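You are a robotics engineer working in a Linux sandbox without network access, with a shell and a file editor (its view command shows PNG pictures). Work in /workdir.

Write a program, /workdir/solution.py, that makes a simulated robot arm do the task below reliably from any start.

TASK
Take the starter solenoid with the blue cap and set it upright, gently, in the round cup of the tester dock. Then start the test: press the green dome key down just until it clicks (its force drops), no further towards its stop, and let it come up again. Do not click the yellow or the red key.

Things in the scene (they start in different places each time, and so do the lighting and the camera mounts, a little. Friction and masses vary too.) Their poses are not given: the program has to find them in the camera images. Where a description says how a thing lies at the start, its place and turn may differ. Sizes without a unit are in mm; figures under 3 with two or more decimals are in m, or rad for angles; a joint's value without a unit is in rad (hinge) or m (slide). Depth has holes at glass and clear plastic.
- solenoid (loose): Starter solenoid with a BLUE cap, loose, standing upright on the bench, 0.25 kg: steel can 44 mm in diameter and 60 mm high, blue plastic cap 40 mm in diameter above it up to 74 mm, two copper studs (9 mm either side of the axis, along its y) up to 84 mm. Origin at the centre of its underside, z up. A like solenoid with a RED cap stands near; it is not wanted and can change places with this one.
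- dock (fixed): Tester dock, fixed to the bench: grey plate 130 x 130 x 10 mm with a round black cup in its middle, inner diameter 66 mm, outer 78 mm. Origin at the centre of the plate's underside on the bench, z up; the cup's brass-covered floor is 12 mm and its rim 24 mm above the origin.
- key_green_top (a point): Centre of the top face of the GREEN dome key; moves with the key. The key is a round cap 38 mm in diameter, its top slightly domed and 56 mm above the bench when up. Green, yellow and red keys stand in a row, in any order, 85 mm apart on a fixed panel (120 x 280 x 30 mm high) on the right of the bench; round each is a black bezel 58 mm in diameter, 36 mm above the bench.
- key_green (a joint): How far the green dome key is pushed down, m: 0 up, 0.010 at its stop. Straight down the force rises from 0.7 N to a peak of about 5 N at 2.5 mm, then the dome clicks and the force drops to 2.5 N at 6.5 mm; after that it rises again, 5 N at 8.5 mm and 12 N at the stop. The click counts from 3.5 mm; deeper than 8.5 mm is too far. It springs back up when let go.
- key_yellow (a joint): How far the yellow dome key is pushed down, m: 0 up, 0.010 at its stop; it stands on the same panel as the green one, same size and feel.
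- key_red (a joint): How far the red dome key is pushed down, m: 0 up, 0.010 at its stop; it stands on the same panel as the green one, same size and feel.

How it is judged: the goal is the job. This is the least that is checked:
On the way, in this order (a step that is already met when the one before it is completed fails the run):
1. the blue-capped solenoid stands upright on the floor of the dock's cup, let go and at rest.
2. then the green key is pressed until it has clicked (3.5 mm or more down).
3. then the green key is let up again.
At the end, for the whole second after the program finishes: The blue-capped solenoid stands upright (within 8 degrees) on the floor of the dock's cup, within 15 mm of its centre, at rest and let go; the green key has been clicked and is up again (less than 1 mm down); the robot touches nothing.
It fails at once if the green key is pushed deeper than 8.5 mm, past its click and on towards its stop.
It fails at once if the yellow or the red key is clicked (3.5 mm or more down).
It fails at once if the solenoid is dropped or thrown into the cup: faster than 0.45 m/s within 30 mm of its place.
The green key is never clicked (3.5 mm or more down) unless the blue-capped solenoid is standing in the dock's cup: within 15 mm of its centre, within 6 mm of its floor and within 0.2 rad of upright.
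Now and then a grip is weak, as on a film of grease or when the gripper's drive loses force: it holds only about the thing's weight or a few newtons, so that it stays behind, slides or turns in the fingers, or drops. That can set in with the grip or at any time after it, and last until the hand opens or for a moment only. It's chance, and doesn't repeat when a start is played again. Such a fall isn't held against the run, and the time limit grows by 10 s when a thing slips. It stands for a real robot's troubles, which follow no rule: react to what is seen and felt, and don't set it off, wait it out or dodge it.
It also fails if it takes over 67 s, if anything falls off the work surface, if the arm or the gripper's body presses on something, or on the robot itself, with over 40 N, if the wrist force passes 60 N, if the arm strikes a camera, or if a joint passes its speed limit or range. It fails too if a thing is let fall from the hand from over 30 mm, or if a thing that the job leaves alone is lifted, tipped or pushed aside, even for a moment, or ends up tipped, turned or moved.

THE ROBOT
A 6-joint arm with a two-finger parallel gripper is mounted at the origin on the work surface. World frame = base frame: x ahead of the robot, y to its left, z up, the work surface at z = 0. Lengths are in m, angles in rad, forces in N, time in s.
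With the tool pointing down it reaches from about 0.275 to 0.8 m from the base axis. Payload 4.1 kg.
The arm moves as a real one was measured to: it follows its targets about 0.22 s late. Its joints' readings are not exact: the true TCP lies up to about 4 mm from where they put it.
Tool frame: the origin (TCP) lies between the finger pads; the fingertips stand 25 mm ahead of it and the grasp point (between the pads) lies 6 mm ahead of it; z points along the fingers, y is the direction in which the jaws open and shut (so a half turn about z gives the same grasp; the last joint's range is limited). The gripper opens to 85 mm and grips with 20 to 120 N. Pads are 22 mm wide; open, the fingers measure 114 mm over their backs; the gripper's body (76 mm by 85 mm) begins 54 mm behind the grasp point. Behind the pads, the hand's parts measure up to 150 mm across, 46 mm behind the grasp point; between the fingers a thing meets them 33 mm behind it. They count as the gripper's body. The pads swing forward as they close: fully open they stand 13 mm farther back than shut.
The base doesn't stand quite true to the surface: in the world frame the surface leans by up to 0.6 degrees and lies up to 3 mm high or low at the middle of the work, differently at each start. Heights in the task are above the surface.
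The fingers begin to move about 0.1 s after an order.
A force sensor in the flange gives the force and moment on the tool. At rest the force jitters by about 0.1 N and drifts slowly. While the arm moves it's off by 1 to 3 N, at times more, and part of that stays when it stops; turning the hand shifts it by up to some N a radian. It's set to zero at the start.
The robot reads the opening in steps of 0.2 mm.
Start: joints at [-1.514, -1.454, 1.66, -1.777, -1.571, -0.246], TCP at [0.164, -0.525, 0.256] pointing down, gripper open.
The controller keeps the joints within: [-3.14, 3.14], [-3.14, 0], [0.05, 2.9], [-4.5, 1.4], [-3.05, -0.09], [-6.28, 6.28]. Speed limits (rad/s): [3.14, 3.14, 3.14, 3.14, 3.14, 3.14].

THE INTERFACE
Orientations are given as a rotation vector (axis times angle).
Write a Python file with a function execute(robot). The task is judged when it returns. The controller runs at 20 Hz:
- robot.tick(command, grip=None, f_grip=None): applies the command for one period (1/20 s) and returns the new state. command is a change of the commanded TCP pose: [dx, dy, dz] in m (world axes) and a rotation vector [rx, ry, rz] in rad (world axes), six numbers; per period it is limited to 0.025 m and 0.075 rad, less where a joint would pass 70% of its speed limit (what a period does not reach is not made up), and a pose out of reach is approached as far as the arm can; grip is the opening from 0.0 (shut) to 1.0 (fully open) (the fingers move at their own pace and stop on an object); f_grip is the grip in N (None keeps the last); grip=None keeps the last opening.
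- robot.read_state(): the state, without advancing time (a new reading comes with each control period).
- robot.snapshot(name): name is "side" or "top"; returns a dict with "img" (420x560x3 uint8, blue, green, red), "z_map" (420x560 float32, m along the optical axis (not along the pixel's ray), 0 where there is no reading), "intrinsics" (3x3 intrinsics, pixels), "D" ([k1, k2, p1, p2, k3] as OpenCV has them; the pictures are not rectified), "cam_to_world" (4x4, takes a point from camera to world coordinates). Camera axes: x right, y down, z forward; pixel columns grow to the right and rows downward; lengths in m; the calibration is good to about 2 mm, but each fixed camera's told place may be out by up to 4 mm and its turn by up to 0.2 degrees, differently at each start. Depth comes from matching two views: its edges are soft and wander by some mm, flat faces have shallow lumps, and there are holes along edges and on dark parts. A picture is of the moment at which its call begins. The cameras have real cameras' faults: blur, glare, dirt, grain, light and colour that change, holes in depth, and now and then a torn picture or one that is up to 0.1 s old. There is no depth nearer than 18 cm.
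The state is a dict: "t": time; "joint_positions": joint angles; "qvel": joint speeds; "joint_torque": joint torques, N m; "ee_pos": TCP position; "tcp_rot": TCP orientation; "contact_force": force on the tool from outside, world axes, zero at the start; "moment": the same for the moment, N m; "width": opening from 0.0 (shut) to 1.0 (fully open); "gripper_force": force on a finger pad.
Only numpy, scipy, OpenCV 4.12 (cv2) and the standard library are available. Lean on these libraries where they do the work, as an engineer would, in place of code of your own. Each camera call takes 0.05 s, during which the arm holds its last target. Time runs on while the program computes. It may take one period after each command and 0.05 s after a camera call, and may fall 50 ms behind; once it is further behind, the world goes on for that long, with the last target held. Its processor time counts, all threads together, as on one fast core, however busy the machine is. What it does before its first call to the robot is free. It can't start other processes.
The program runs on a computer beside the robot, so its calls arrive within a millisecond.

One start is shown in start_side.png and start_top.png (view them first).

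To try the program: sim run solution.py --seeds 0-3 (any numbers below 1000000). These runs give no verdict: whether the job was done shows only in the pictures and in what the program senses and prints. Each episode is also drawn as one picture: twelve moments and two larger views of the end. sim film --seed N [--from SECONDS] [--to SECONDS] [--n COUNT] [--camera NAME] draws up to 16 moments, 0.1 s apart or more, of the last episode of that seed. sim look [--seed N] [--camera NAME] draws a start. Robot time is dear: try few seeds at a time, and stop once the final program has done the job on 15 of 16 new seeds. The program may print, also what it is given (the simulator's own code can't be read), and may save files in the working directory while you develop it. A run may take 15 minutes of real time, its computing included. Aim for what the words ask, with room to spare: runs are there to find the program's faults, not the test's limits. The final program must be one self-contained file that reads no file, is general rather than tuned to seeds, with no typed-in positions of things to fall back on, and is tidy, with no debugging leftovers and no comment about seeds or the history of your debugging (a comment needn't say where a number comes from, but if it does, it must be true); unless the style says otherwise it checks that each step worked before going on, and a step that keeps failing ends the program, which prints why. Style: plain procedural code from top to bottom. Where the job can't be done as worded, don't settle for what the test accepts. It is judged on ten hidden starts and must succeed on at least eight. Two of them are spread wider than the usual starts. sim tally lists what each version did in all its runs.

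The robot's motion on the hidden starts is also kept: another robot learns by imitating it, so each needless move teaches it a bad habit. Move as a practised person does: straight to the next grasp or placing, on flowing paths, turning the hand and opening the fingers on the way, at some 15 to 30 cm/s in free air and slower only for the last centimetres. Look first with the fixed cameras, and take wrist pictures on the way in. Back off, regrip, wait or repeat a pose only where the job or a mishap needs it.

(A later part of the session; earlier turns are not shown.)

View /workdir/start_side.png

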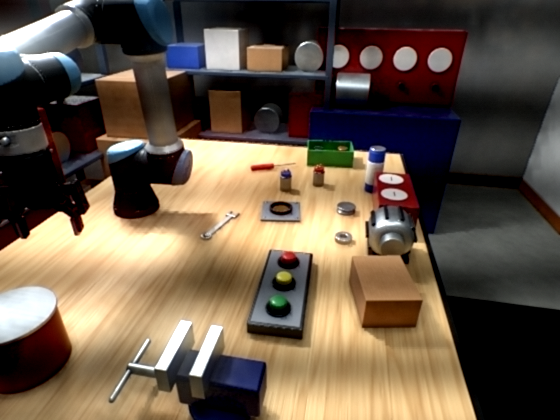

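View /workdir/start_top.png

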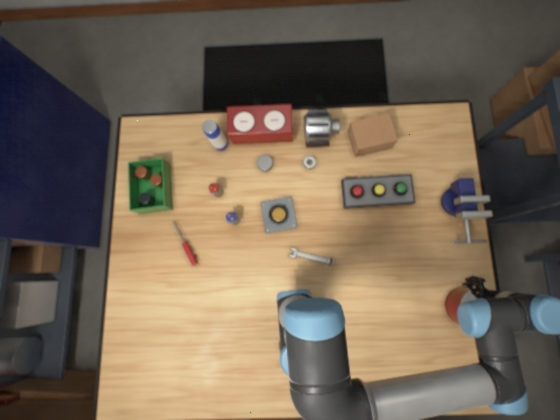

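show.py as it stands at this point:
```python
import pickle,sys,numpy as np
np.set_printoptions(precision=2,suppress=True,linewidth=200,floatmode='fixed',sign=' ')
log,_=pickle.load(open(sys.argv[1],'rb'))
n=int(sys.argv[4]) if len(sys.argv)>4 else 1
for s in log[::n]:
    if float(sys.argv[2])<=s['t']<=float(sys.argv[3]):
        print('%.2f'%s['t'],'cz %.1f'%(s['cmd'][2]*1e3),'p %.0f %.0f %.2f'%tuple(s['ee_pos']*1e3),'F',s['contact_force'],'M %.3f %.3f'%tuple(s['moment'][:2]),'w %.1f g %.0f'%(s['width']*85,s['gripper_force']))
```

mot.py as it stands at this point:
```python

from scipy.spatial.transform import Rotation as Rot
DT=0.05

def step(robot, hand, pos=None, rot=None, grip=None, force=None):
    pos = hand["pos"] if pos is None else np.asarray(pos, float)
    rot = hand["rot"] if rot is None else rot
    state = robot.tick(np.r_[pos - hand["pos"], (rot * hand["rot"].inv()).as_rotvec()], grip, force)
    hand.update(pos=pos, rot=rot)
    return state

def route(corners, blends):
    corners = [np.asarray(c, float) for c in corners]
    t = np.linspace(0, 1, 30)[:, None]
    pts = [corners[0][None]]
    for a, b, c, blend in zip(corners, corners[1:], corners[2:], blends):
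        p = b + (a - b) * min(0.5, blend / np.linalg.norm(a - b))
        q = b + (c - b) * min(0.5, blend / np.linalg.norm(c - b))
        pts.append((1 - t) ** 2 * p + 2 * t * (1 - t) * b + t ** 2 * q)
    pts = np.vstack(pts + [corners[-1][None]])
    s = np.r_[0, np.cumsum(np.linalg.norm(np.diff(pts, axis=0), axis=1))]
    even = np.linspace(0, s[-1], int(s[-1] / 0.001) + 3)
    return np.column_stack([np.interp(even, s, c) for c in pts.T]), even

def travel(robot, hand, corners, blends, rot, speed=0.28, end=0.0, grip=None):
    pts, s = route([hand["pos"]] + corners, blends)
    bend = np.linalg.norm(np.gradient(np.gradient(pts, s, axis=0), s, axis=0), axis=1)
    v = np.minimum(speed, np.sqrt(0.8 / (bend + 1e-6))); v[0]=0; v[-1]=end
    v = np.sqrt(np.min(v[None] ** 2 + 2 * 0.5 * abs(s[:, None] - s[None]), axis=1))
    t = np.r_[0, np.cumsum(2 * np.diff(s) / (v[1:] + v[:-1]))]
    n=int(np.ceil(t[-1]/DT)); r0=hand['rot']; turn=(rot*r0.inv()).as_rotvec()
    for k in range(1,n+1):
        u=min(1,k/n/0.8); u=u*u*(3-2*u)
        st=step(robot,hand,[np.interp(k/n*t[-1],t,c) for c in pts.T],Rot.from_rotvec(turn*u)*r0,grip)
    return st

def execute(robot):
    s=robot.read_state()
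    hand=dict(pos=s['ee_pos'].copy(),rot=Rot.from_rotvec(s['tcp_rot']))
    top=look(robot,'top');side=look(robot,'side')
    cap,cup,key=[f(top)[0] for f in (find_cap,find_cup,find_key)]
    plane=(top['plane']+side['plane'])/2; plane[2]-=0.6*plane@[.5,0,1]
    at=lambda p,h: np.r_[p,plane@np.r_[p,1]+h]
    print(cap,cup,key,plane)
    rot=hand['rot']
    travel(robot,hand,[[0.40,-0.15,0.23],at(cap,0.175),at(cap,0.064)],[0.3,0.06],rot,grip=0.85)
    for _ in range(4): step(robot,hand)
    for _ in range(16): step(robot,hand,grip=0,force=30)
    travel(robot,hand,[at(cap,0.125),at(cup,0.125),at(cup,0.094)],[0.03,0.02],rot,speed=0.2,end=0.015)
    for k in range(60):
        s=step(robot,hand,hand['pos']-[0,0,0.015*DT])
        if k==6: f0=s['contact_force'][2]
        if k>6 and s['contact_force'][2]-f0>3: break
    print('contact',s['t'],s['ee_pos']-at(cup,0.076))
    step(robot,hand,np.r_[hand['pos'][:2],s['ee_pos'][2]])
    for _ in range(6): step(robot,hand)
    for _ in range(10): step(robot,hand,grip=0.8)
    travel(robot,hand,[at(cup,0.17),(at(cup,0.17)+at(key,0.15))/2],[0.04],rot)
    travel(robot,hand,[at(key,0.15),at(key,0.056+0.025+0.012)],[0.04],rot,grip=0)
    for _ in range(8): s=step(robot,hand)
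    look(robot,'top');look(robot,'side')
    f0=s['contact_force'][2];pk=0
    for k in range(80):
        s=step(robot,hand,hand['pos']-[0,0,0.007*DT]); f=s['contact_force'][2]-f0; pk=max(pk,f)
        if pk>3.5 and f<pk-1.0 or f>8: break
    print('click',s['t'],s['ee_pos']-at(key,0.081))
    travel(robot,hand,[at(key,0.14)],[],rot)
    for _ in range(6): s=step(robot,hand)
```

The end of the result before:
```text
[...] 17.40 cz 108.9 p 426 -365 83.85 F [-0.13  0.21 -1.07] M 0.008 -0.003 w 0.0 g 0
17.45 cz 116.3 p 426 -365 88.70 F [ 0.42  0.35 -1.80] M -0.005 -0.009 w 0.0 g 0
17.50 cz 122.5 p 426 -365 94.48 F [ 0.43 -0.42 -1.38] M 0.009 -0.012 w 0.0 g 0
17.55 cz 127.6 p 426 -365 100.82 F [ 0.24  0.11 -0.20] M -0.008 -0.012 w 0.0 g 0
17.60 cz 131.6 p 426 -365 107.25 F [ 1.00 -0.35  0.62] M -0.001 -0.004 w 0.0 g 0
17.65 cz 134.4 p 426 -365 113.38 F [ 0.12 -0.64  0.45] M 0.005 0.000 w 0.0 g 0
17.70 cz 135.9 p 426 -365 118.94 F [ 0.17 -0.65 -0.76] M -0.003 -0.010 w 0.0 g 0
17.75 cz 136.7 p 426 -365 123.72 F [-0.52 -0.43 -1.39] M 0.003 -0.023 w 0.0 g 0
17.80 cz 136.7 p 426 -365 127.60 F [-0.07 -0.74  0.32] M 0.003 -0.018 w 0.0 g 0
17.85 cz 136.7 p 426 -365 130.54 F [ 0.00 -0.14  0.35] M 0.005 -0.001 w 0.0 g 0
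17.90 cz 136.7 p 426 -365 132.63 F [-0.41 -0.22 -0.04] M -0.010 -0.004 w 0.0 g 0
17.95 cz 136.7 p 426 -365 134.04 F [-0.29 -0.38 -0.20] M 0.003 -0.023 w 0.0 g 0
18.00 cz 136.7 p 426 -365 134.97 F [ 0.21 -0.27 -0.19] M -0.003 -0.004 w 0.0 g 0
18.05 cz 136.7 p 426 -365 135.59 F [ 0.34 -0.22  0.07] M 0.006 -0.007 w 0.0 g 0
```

```bash
cd /workdir; python3 show.py logs/1799215095602.pkl 14.6 16.1; sim film --seed 2 --from 16.2 --to 17.3 --n 4 --camera side
```

```text
14.63 cz 78.9 p 440 -263 80.37 F [-0.54 -0.15 -0.03] M 0.001 0.012 w 0.0 g 0
14.68 cz 78.5 p 440 -263 80.02 F [-0.46  0.06 -0.06] M -0.003 0.010 w 0.0 g 0
14.73 cz 78.2 p 440 -263 79.67 F [-0.51  0.26  0.25] M -0.003 -0.014 w 0.0 g 0
14.78 cz 77.8 p 440 -263 79.32 F [-0.40 -0.43 -0.19] M -0.005 0.008 w 0.0 g 0
14.83 cz 77.5 p 440 -263 78.97 F [-0.84 -0.36  0.01] M 0.001 0.006 w 0.0 g 0
14.88 cz 77.1 p 440 -263 78.62 F [-0.74 -0.00  0.06] M -0.004 -0.003 w 0.0 g 0
14.93 cz 76.8 p 440 -263 78.28 F [-0.36 -0.25  0.23] M -0.004 0.005 w 0.0 g 0
14.98 cz 76.4 p 440 -263 77.92 F [-0.31 -0.13  0.56] M -0.002 0.007 w 0.0 g 0
15.03 cz 76.1 p 440 -263 77.60 F [-0.84  0.20  1.02] M 0.140 0.109 w -0.0 g 1
15.08 cz 75.7 p 440 -263 77.29 F [-1.46  0.37  2.40] M 0.218 0.215 w -0.0 g 1
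15.13 cz 75.4 p 440 -263 76.96 F [-1.33  1.06  3.05] M 0.271 0.281 w -0.0 g 1
15.18 cz 75.0 p 440 -263 76.64 F [-1.35  1.21  3.82] M 0.361 0.338 w -0.0 g 2
15.23 cz 74.7 p 441 -263 76.31 F [-1.95  0.84  3.76] M 0.394 0.398 w -0.0 g 2
15.28 cz 74.3 p 441 -263 75.98 F [-1.77  1.16  4.21] M 0.421 0.440 w -0.0 g 2
15.33 cz 74.0 p 440 -263 75.63 F [-1.65  1.55  4.27] M 0.441 0.453 w -0.0 g 2
15.38 cz 73.6 p 441 -263 75.30 F [-1.58  1.51  4.79] M 0.465 0.464 w -0.0 g 2
15.43 cz 73.3 p 440 -263 74.94 F [-1.67  1.38  4.49] M 0.464 0.481 w -0.0 g 2
15.48 cz 72.9 p 441 -263 74.62 F [-2.48  2.28  6.54] M 0.667 0.669 w -0.0 g 3
15.53 cz 72.6 p 441 -263 74.34 F [-3.40  2.79  9.06] M 0.916 0.963 w 0.0 g 5
15.58 cz 73.3 p 441 -263 74.08 F [-4.68  4.44 11.63] M 1.155 1.233 w 0.0 g 6
15.63 cz 74.9 p 441 -263 73.88 F [-4.82  4.44 13.11] M 1.243 1.335 w 0.0 g 6
15.68 cz 77.7 p 441 -263 73.88 F [-4.11  3.56 10.53] M 1.044 1.132 w 0.0 g 5
15.73 cz 81.7 p 440 -263 74.21 F [-1.75  1.66  4.92] M 0.562 0.592 w -0.0 g 3
15.78 cz 86.8 p 440 -263 75.17 F [-0.82  1.02  3.50] M 0.349 0.324 w -0.0 g 2
15.83 cz 93.0 p 440 -263 77.04 F [-0.64  0.31  1.19] M 0.181 0.173 w -0.0 g 1
15.88 cz 100.4 p 440 -263 79.77 F [-0.16 -0.35 -1.47] M 0.005 0.008 w 0.0 g 0
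15.93 cz 108.6 p 440 -263 83.54 F [-0.19 -0.49 -0.92] M 0.001 -0.005 w 0.0 g 0
15.98 cz 116.0 p 440 -263 88.39 F [ 0.51 -1.48 -1.66] M 0.003 0.005 w 0.0 g 0
16.03 cz 122.2 p 441 -263 94.18 F [-0.96 -0.90 -1.95] M 0.002 -0.005 w 0.0 g 0
16.08 cz 127.3 p 441 -263 100.51 F [-0.61  0.27 -2.44] M -0.003 0.006 w 0.0 g 0
picture: /workdir/pics/part_0_2.png
```

View /workdir/pics/part_0_2.png

```bash
cd /workdir; cat > t4.py <<'E'
import pickle,sys,numpy as np,cv2
np.set_printoptions(precision=4,suppress=True,linewidth=200)
o=[]
for f in ('logs/1799215096599.pkl','logs/1799215095602.pkl'):
    log,shots=pickle.load(open(f,'rb'))
    print([(round(t,1),n) for t,n,_ in shots])
    for i in (3,9):
        s=shots[i][2]; T=np.linalg.inv(s['cam_to_world']); p=T@np.r_[log[-30]['ee_pos'],1]; u,v=(s['intrinsics']@(p[:3]/p[2]))[:2].astype(int)
        o.append(cv2.resize(s['img'][v-45:v+45,u-45:u+45],None,fx=5,fy=5,interpolation=cv2.INTER_CUBIC))
for s in log[-36:-16]: print(s['t'],s['ee_pos'],s['tcp_rot'],s['joint_torque'],s['width'],s['gripper_force'])
cv2.imwrite('pics/K.png',np.hstack(o))
E
python3 t4.py
```

View /workdir/pics/K.png

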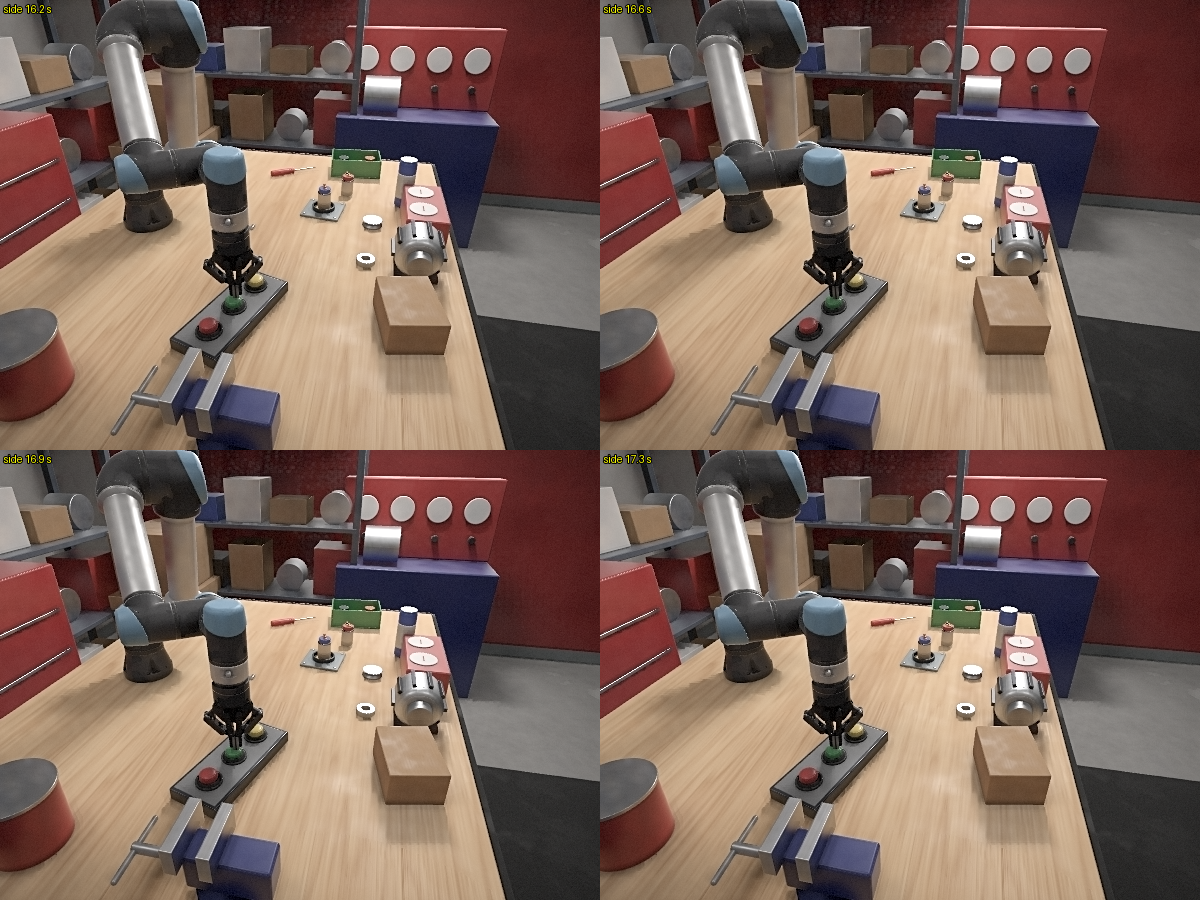

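```text
[(0.0, 'top'), (0.1, 'top'), (0.1, 'top'), (0.1, 'side'), (0.2, 'side'), (0.2, 'side'), (14.3, 'top'), (14.3, 'top'), (14.4, 'top'), (14.4, 'side'), (14.5, 'side'), (14.6, 'side'), (18.1, 'top'), (18.1, 'top'), (18.1, 'top'), (18.2, 'side'), (18.2, 'side'), (18.3, 'side')]
[(0.0, 'top'), (0.1, 'top'), (0.1, 'top'), (0.1, 'side'), (0.2, 'side'), (0.2, 'side'), (12.8, 'top'), (12.9, 'top'), (12.9, 'top'), (13.0, 'side'), (13.0, 'side'), (13.1, 'side'), (16.6, 'top'), (16.6, 'top'), (16.7, 'top'), (16.7, 'side'), (16.8, 'side'), (16.8, 'side')]
14.8333 [ 0.4405 -0.263   0.079 ] [ 2.5311 -1.861  -0.    ] [ -0.1929 -28.3492 -18.2353  -2.5069  -0.0052   0.0075] 0.0 0.0
14.8833 [ 0.4405 -0.263   0.0786] [ 2.5311 -1.861   0.    ] [ -0.19   -28.3628 -18.2629  -2.4926   0.0287  -0.0103] 0.0 0.0
14.9333 [ 0.4405 -0.263   0.0783] [ 2.5311 -1.861   0.    ] [ -0.1578 -28.3882 -18.2636  -2.5012  -0.0033   0.0046] 0.0 0.0
14.9833 [ 0.4405 -0.263   0.0779] [ 2.5311 -1.861  -0.    ] [ -0.1842 -28.4077 -18.2524  -2.503   -0.0265   0.0097] 0.0 0.29303113495295585
15.0333 [ 0.4405 -0.263   0.0776] [ 2.5311 -1.861   0.0001] [ -0.2577 -27.7356 -17.9563  -2.5442  -0.005   -0.0068] -0.0 0.7503124000921524
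15.0833 [ 0.4405 -0.263   0.0773] [ 2.5311 -1.861   0.0002] [ -0.3242 -27.4035 -17.8709  -2.5902  -0.0283   0.0213] -0.0 1.1603711854513676
15.1333 [ 0.4405 -0.263   0.077 ] [ 2.5311 -1.861   0.0002] [ -0.3321 -27.075  -17.7971  -2.6345  -0.051    0.001 ] -0.0 1.4991529856342822
15.1833 [ 0.4405 -0.263   0.0766] [ 2.5311 -1.8609  0.0002] [ -0.3907 -26.884  -17.713   -2.645   -0.0192  -0.0097] -0.0 1.7695782756693745
15.2333 [ 0.4405 -0.263   0.0763] [ 2.5311 -1.8609  0.0003] [ -0.3964 -26.7235 -17.6931  -2.6985   0.0163  -0.004 ] -0.0 1.9735848231925956
15.2833 [ 0.4405 -0.263   0.076 ] [ 2.5311 -1.8609  0.0003] [ -0.4398 -26.6041 -17.6477  -2.7335  -0.0033   0.0006] -0.0 2.1143306798455797
15.3333 [ 0.4405 -0.263   0.0756] [ 2.5311 -1.8609  0.0003] [ -0.4404 -26.5635 -17.642   -2.7241  -0.008   -0.009 ] -0.0 2.1970267719188996
15.3833 [ 0.4405 -0.263   0.0753] [ 2.5311 -1.8609  0.0004] [ -0.4868 -26.5519 -17.6583  -2.7253  -0.0038   0.0089] -0.0 2.2273230174550918
15.4333 [ 0.4405 -0.263   0.0749] [ 2.5311 -1.8609  0.0003] [ -0.4678 -26.5889 -17.6356  -2.7337   0.0014  -0.0113] -0.0 2.2115439958611205
15.4833 [ 0.4405 -0.263   0.0746] [ 2.5311 -1.8609  0.0004] [ -0.5775 -25.7309 -17.3202  -2.773   -0.0074   0.0147] -0.0 3.3637793517118553
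15.5333 [ 0.4405 -0.263   0.0743] [ 2.5311 -1.8608  0.0005] [ -0.7145 -24.5469 -16.9912  -2.9135   0.0234   0.0085] 0.0 4.641565900019486
15.5833 [ 0.4405 -0.263   0.0741] [ 2.531  -1.8608  0.0007] [ -0.8209 -23.5127 -16.7438  -3.0445   0.0674  -0.0005] 0.0 5.851094140452915
15.6333 [ 0.4405 -0.263   0.0739] [ 2.531  -1.8608  0.0008] [ -0.8575 -23.4609 -16.8453  -3.0222   0.0986   0.0128] 0.0 6.392918750352692
15.6833 [ 0.4405 -0.263   0.0739] [ 2.531  -1.8608  0.0008] [ -0.7302 -24.7494 -17.3606  -2.9046   0.0755   0.0142] 0.0 5.313384159235284
15.7333 [ 0.4405 -0.263   0.0742] [ 2.5311 -1.8608  0.0004] [ -0.44   -27.6752 -18.49    -2.7292   0.0275  -0.0167] -0.0 2.6333369026679065
15.7833 [ 0.4405 -0.263   0.0752] [ 2.5311 -1.8609  0.0001] [ -0.2242 -28.9868 -18.7547  -2.4783  -0.0018   0.0307] -0.0 2.073207121857763
```

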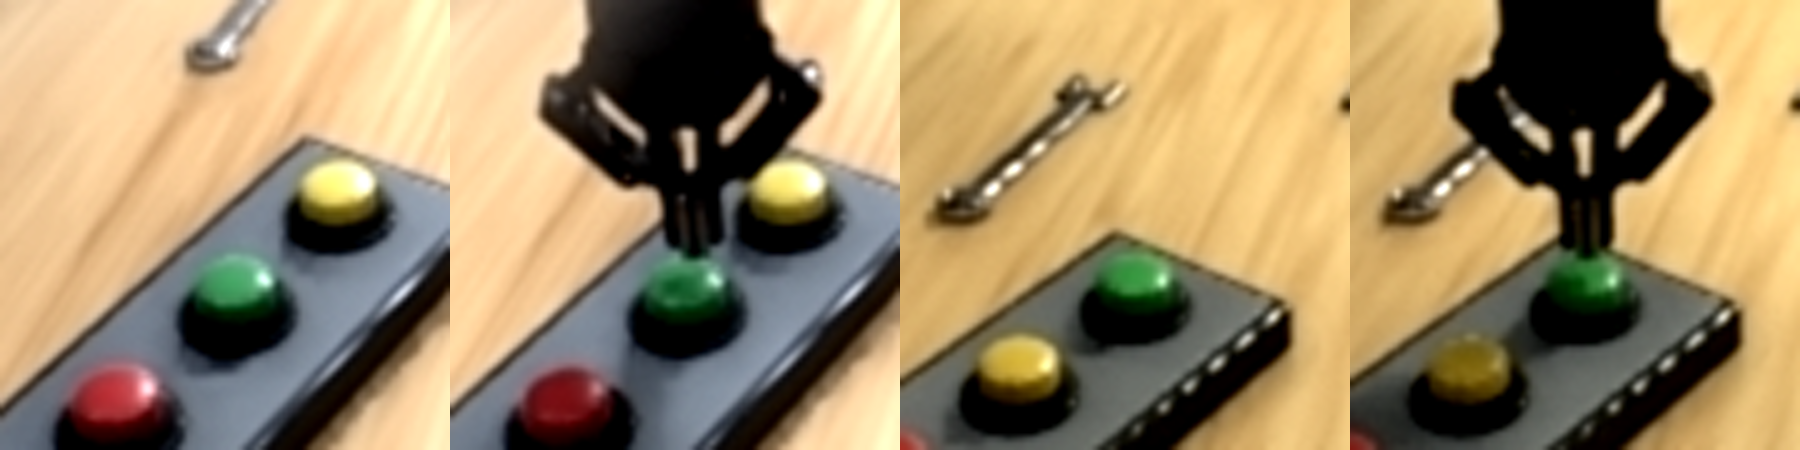

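```bash
cd /workdir; python3 - <<'E'
s=open('mot.py').read()
a=s.index("    look(robot,'top');look(robot,'side')\n    f0")
s=s[:a]+'''    for off,grip,gf,v in (((0,0),0,30,0.004),((0.012,0),0,30,0.004),((0,0),0.15,30,0.004),((0,0),0,110,0.004)):
        k2=key+off
        travel(robot,hand,[at(k2,0.081+0.005)],[],rot)
        for _ in range(10): s=step(robot,hand,grip=grip,force=gf)
        z0=None; out=[]
        for k in range(120):
            s=step(robot,hand,hand['pos']-[0,0,v*DT]); f=2*s['gripper_force']
            if z0 is None and f>0.2: z0=s['ee_pos'][2]
            if z0:
                out.append('%.1f:%.1f'%((z0-s['ee_pos'][2])*1e3,f))
                if f>22 or z0-s['ee_pos'][2]>0.0068: break
        print(off,grip,gf,s['t'],z0,' '.join(out))
        travel(robot,hand,[at(k2,0.081+0.008)],[],rot)
        for _ in range(4): s=step(robot,hand)
'''
open('mot2.py','w').write(s)
E
cat per.py mot2.py wrap.py > dev.py; sim run dev.py --seeds 4-4
```

```text
seed 4: ran (31.31 s, 0.11 s of it while the program computed)
  peaks (forces smoothed over 0.04 s; joint_speed as a share of its limit): {'wrist_N': 27.67, 'joint_speed': 0.23}
  printed:
    [0.39895842 0.43261199] [0.68428726 0.08331561] [ 0.49240839 -0.2496284 ] [-0.00738436 -0.00077603  0.00449084]
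    contact 10.6083 [-1.53808705e-04  1.27413100e-05  1.42859372e-03]
    (0, 0) 0 30 18.1583 0.08473204012728569 0.0:1.0 0.2:1.5 0.4:2.0 0.5:2.4 0.7:2.8 0.9:3.2 1.1:3.5 1.3:3.7 1.5:4.0 1.6:4.1 1.8:4.3 2.0:4.4 2.2:4.4 2.4:4.5 2.6:4.5 2.8:4.4 3.0:5.4 3.2:6.6 3.3:7.8 3.5:9.0 3.6:10.2 3.8:11.4 3.9:12.5 4.1:13.7 4.2:14.9 4.4:16.0 4.5:17.3 4.7:18.5 4.8:19.7 4.9:21.0 5.1:22.2
    (0.012, 0) 0 30 21.9083 0.08481784879930615 0.0:0.6 0.2:1.1 0.3:1.6 0.5:2.1 0.7:2.5 0.9:2.9 1.1:3.2 1.2:3.5 1.4:3.7 1.6:4.0 1.8:4.1 2.0:4.3 2.2:4.4 2.4:4.4 2.6:4.4 2.8:4.4 3.0:4.4 3.2:5.5 3.3:6.7 3.5:7.9 3.6:9.0 3.8:10.2 3.9:11.3 4.1:12.4 4.2:13.6 4.3:14.7 4.5:15.9 4.6:17.0 4.8:18.2 4.9:19.4 5.1:20.6 5.2:21.8 5.3:23.1
    (0, 0) 0.15 30 25.6083 0.08493142046171431 0.0:0.9 0.2:1.5 0.4:1.9 0.5:2.4 0.7:2.8 0.9:3.1 1.1:3.4 1.3:3.7 1.4:3.9 1.6:4.1 1.8:4.2 2.0:4.3 2.2:4.4 2.4:4.4 2.6:4.4 2.8:4.4 3.0:5.0 3.2:6.2 3.3:7.4 3.5:8.5 3.6:9.6 3.8:10.8 3.9:11.9 4.1:13.0 4.2:14.1 4.4:15.2 4.5:16.4 4.6:17.5 4.8:18.7 4.9:19.9 5.1:21.1 5.2:22.3
    (0, 0) 0 110 29.1583 0.08473471699606565 0.0:1.0 0.2:1.5 0.4:2.0 0.5:2.4 0.7:2.8 0.9:3.2 1.1:3.5 1.3:3.7 1.5:4.0 1.6:4.1 1.8:4.3 2.0:4.4 2.2:4.4 2.4:4.5 2.6:4.5 2.8:4.4 3.0:5.3 3.2:6.6 3.3:7.8 3.5:9.0 3.6:10.2 3.8:11.4 3.9:12.5 4.1:13.7 4.2:14.9 4.4:16.0 4.5:17.2 4.7:18.5 4.8:19.7 4.9:21.0 5.1:22.2
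    /workdir/logs/1799215257062.pkl end t=29.7
seed 4 drawn, picture: /workdir/pics/film_15_4.png
1 run
```

```bash
cd /workdir; python3 - <<'E'
s=open('mot.py').read()
a=s.index("    look(robot,'top');look(robot,'side')\n    f0")
s=s[:a]+'''    img,h=plan_view(top,0.05)
    ok = (share(h, 0.04, 0.07, 0, 0.014) > 0.5) & (share(h, 0.018, 0.045, 0.033, 0.05) > 0.6)
    red=spot(chroma(img,2),ok)[0]
    for k2,depth,null,holds in ((key,0.0045,1,()),(key,0.0062,0,(0.0001,0.003,0.006)),(red,0.0032,0,())):
        travel(robot,hand,[at(k2,0.081+0.012),at(k2,0.081+0.005)],[0.004],rot)
        for _ in range(10): s=step(robot,hand)
        m0=np.mean([step(robot,hand)['moment'] for _ in range(5)],axis=0)
        z0=None; out=[]; holds=list(holds)
        for k in range(260):
            m=s['moment']-m0; lat=np.array([-m[1],m[0]])/0.24
            v=0.004 if z0 is None else 0.0015
            s=step(robot,hand,hand['pos']+np.r_[null*lat*1.2e-5*(z0 is not None),-v*DT]); f=2*s['gripper_force']
            if z0 is None and f>0.2: z0=s['ee_pos'][2]
            if z0:
                if k%3==0 or depth<0.004 and z0-s['ee_pos'][2]>0.0028: out.append('%.2f:%.2f(%.1f)'%((z0-s['ee_pos'][2])*1e3,f,np.hypot(*lat)))
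                if holds and z0-hand['pos'][2]>holds[0]:
                    holds.pop(0)
                    for _ in range(8): s=step(robot,hand)
                    print('hold',s['t'],z0-s['ee_pos'][2],2*s['gripper_force'])
                    for _ in range(10): robot.snapshot('side')
                if f>32 or z0-hand['pos'][2]>depth+(0.0002 if depth<0.004 else 0.0005): break
        print(k2,null,s['t'],z0,' '.join(out))
        travel(robot,hand,[at(k2,0.081+0.02)],[],rot)
        for _ in range(4): s=step(robot,hand)
'''
open('mot2.py','w').write(s)
E
cat per.py mot2.py wrap.py > dev.py; sim run dev.py --seeds 2-2
```

```text
seed 2: stopped at 35.48 s: the program stopped with an error, or used up its computing time (35.48 s, 0.13 s of it while the program computed)
  peaks (forces smoothed over 0.04 s; joint_speed as a share of its limit): {'wrist_N': 26.91, 'joint_speed': 0.23}
  printed:
    /workdir/dev.py:126: RuntimeWarning: divide by zero encountered in scalar divide
      p = b + (a - b) * min(0.5, blend / np.linalg.norm(a - b))
    Traceback (most recent call last):
      File "/workdir/dev.py", line 214, in execute
        pickle.dump((log,shots),open(name,'wb')); print(name,'end t=%.1f'%log[-1]['t'] if log else '')
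        ~~~~~~~~~~~^^^^^^^^^^^^^^^^^^^^^^^^^^^^^
    OSError: [Errno 27] File too large
    [0.41533261 0.34514021] [0.54509821 0.19140906] [ 0.42570364 -0.364844  ] [ 0.00486718  0.00772276 -0.0025707 ]
    contact 9.1833 [-1.27212566e-04 -1.14874221e-05  6.01119732e-05]
    [ 0.42570364 -0.364844  ] 1 19.4333 0.0781702532566375 0.18:1.54(0.6) 0.63:2.63(1.5) 0.90:3.16(1.8) 1.11:3.48(1.7) 1.31:3.73(1.4) 1.50:3.93(1.2) 1.70:4.09(0.9) 1.90:4.22(0.8) 2.11:4.31(0.6) 2.32:4.37(0.4) 2.53:4.39(0.3) 2.75:4.38(0.3) 2.97:4.58(0.1) 3.15:5.86(0.8) 3.31:7.04(1.4) 3.46:8.14(1.9) 3.62:9.18(2.2) 3.76:10.17(2.3) 3.91:11.14(2.3)
    hold 22.9333 0.000717933550397773 2.823912554739536
    hold 25.2833 0.0028537585927041337 4.378019578289241
    hold 28.1833 0.005117075959580414 20.0711339910049
    [ 0.42570364 -0.364844  ] 0 29.1333 0.07816653103299297 0.76:2.89(1.9) 0.80:3.00(2.0) 0.96:3.28(2.1) 1.16:3.58(2.4) 1.37:3.84(2.6) 1.58:4.06(2.8) 1.80:4.22(2.9) 2.02:4.34(3.0) 2.24:4.41(3.2) 2.47:4.43(3.2) 2.87:4.37(3.2) 2.97:4.88(3.4) 3.11:5.95(3.9) 3.27:7.14(4.6) 3.43:8.35(5.4) 3.60:9.57(6.2) 3.77:10.78(7.0) 3.93:11.99(7.7) 4.10:13.20(8.5) 4.27:14.41(9.2) 4.44:15.65(10.0) 4.60:16.92(10.8) 4.77:18.20(11.6) 5.13:20.03(13.2) 5.16:20.80(13.3) 5.28:22.13(14.1)
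    [ 0.40033584 -0.44507242] 0 34.5333 0.0776251421782852 0.33:1.93(0.9) 0.71:2.78(1.7) 0.97:3.26(2.1) 1.20:3.60(2.4) 1.41:3.86(2.5) 1.63:4.07(2.8) 1.84:4.23(2.9) 2.07:4.34(3.1) 2.28:4.41(3.1) 2.51:4.43(3.2) 2.74:4.42(3.3) 2.82:4.41(3.2) 2.89:4.39(3.2)
seed 2 drawn, picture: /workdir/pics/film_16_2.png
1 run
```

```bash
cd /workdir; ls -la logs; for t in 21.9 23.1 25.5 28.4; do sim film --seed 2 --from $t --to $(python3 -c "print($t+0.1)") --n 1 --camera side; done; ls -la pics
```

```text
total 143436
drwxr-xr-x 2 agent agent     4096 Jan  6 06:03 .
drwxr-xr-x 5 agent agent     4096 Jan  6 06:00 ..
-rw-r--r-- 1 agent agent 29823010 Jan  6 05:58 1799215095602.pkl
-rw-r--r-- 1 agent agent 29839314 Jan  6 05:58 1799215096599.pkl
-rw-r--r-- 1 agent agent 20092059 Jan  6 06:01 1799215257062.pkl
-rw-r--r-- 1 agent agent 67108864 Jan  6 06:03 1799215376596.pkl
picture: /workdir/pics/part_1_2.png
picture: /workdir/pics/part_2_2.png
picture: /workdir/pics/part_3_2.png
picture: /workdir/pics/part_4_2.png
total 23920
drwxr-xr-x 2 agent agent    4096 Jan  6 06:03 .
drwxr-xr-x 5 agent agent    4096 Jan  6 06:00 ..
-rw-r--r-- 1 agent agent  530867 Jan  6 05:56 C.png
-rw-r--r-- 1 agent agent 3453014 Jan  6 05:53 H.png
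-rw-r--r-- 1 agent agent  842988 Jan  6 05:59 K.png
-rw-r--r-- 1 agent agent 2940637 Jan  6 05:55 O.png
-rw-r--r-- 1 agent agent 3160148 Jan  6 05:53 S.png
-rw-r--r-- 1 agent agent 2817913 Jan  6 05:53 T.png
-rw-r--r-- 1 agent agent 1955908 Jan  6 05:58 film_14_2.png
-rw-r--r-- 1 agent agent 1850389 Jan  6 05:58 film_14_3.png
-rw-r--r-- 1 agent agent 1871003 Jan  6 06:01 film_15_4.png
-rw-r--r-- 1 agent agent 1923237 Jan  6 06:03 film_16_2.png
-rw-r--r-- 1 agent agent  268965 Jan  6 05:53 look_1.png
-rw-r--r-- 1 agent agent 1180235 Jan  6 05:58 part_0_2.png
-rw-r--r-- 1 agent agent  414353 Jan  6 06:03 part_1_2.png
-rw-r--r-- 1 agent agent  414349 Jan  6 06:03 part_2_2.png
-rw-r--r-- 1 agent agent  414372 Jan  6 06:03 part_3_2.png
-rw-r--r-- 1 agent agent  414491 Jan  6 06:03 part_4_2.png
```

```bash
cd /workdir; rm logs/1799215376596.pkl; python3 - <<'E'
import cv2,numpy as np
o=[];c=[]
for i in (1,2,3,4):
    im=cv2.imread(f'pics/part_{i}_2.png'); s=im.shape[1]/600 if im.shape[0]>800 else 1
    print(im.shape)
    u,v=int(233*s),int(303*s);r=int(22*s)
    cr=im[v-r:v+r,u-r:u+r].astype(float); c.append(cr)
    g=np.clip(cr[...,1]-cr[...,2],0,None)[:,r-3:r+3].mean(1); print(np.round(g[r-10:r+12]).astype(int))
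    o.append(cv2.resize(cr.astype(np.uint8),(440,440),interpolation=cv2.INTER_CUBIC))
cv2.imwrite('pics/K.png',np.hstack(o))
E
```

View /workdir/pics/K.png

```text
(450, 1200, 3)
[ 0  2  7 13 20 25 29 32 33 33 32 31 29 25 20 13  8  3  1  0  0  0]
(450, 1200, 3)
[ 0  1  2  6 13 19 24 28 30 32 32 31 28 24 20 14  8  4  1  0  0  0]
(450, 1200, 3)
[ 0  0  1  2 10 16 21 26 30 32 32 32 29 26 20 14  8  4  1  0  0  0]
(450, 1200, 3)
[ 0  0  0  1  3 10 16 21 26 30 32 32 30 27 22 15  8  4  1  0  0  0]
```

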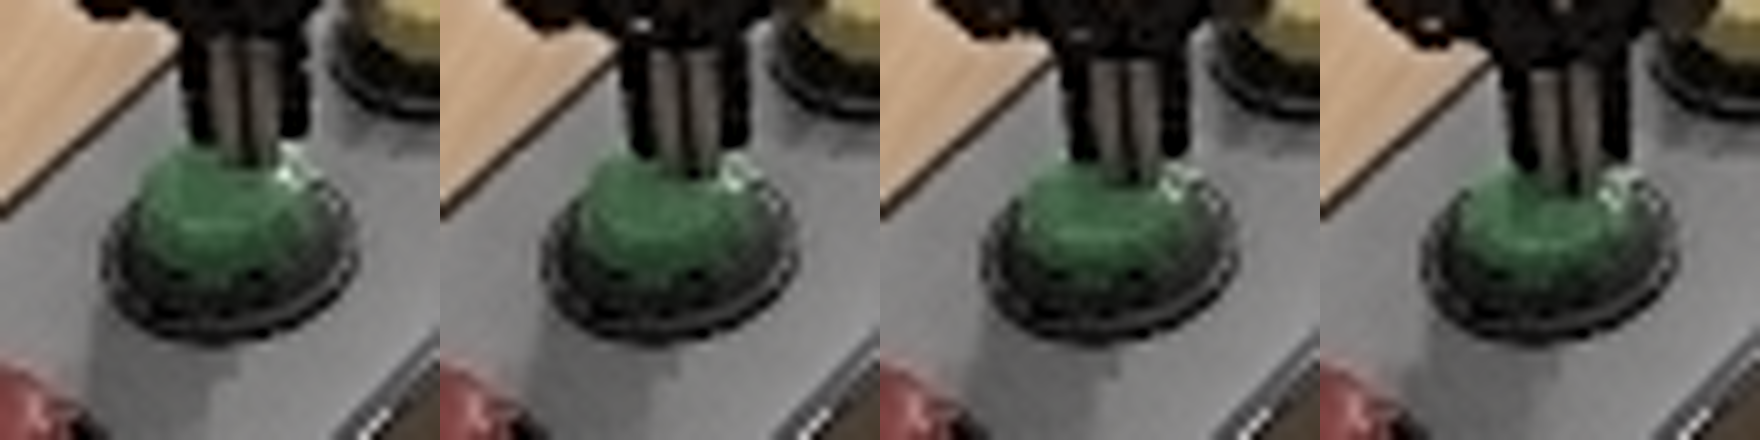

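```bash
cd /workdir; python3 - <<'E'
import cv2,numpy as np
for i in (1,2,3,4):
    im=cv2.imread(f'pics/part_{i}_2.png').astype(float); cr=im[303-22:303+22,233-22:233+22]
    L=cr.mean(2)
    # front rim of cap top: luminance profile in middle columns; top-left silhouette: green integral
    g=(cr[...,1]-cr[...,2])
    print(i,'left cols green sum',g[10:24,14:18].mean(1).sum().round(1),'front',np.round(cr[19:29,19:25,1].mean(1)).astype(int), 'hl', (lambda w:(w.sum(1)@np.arange(len(w))/w.sum()).round(2))(np.clip(L[12:24,26:33]-150,0,None)))
E
```

```text
1 left cols green sum 206.8 front [ 97  98  96 110  89  79  63  58  49  42] hl 4.22
2 left cols green sum 176.0 front [93 98 98 98 98 74 64 58 49 42] hl 5.66
3 left cols green sum 171.5 front [ 86  90  92  98 110  88  73  55  45  42] hl 6.37
4 left cols green sum 154.0 front [ 62  82  88  93  94 109  77  63  49  43] hl 6.21
```

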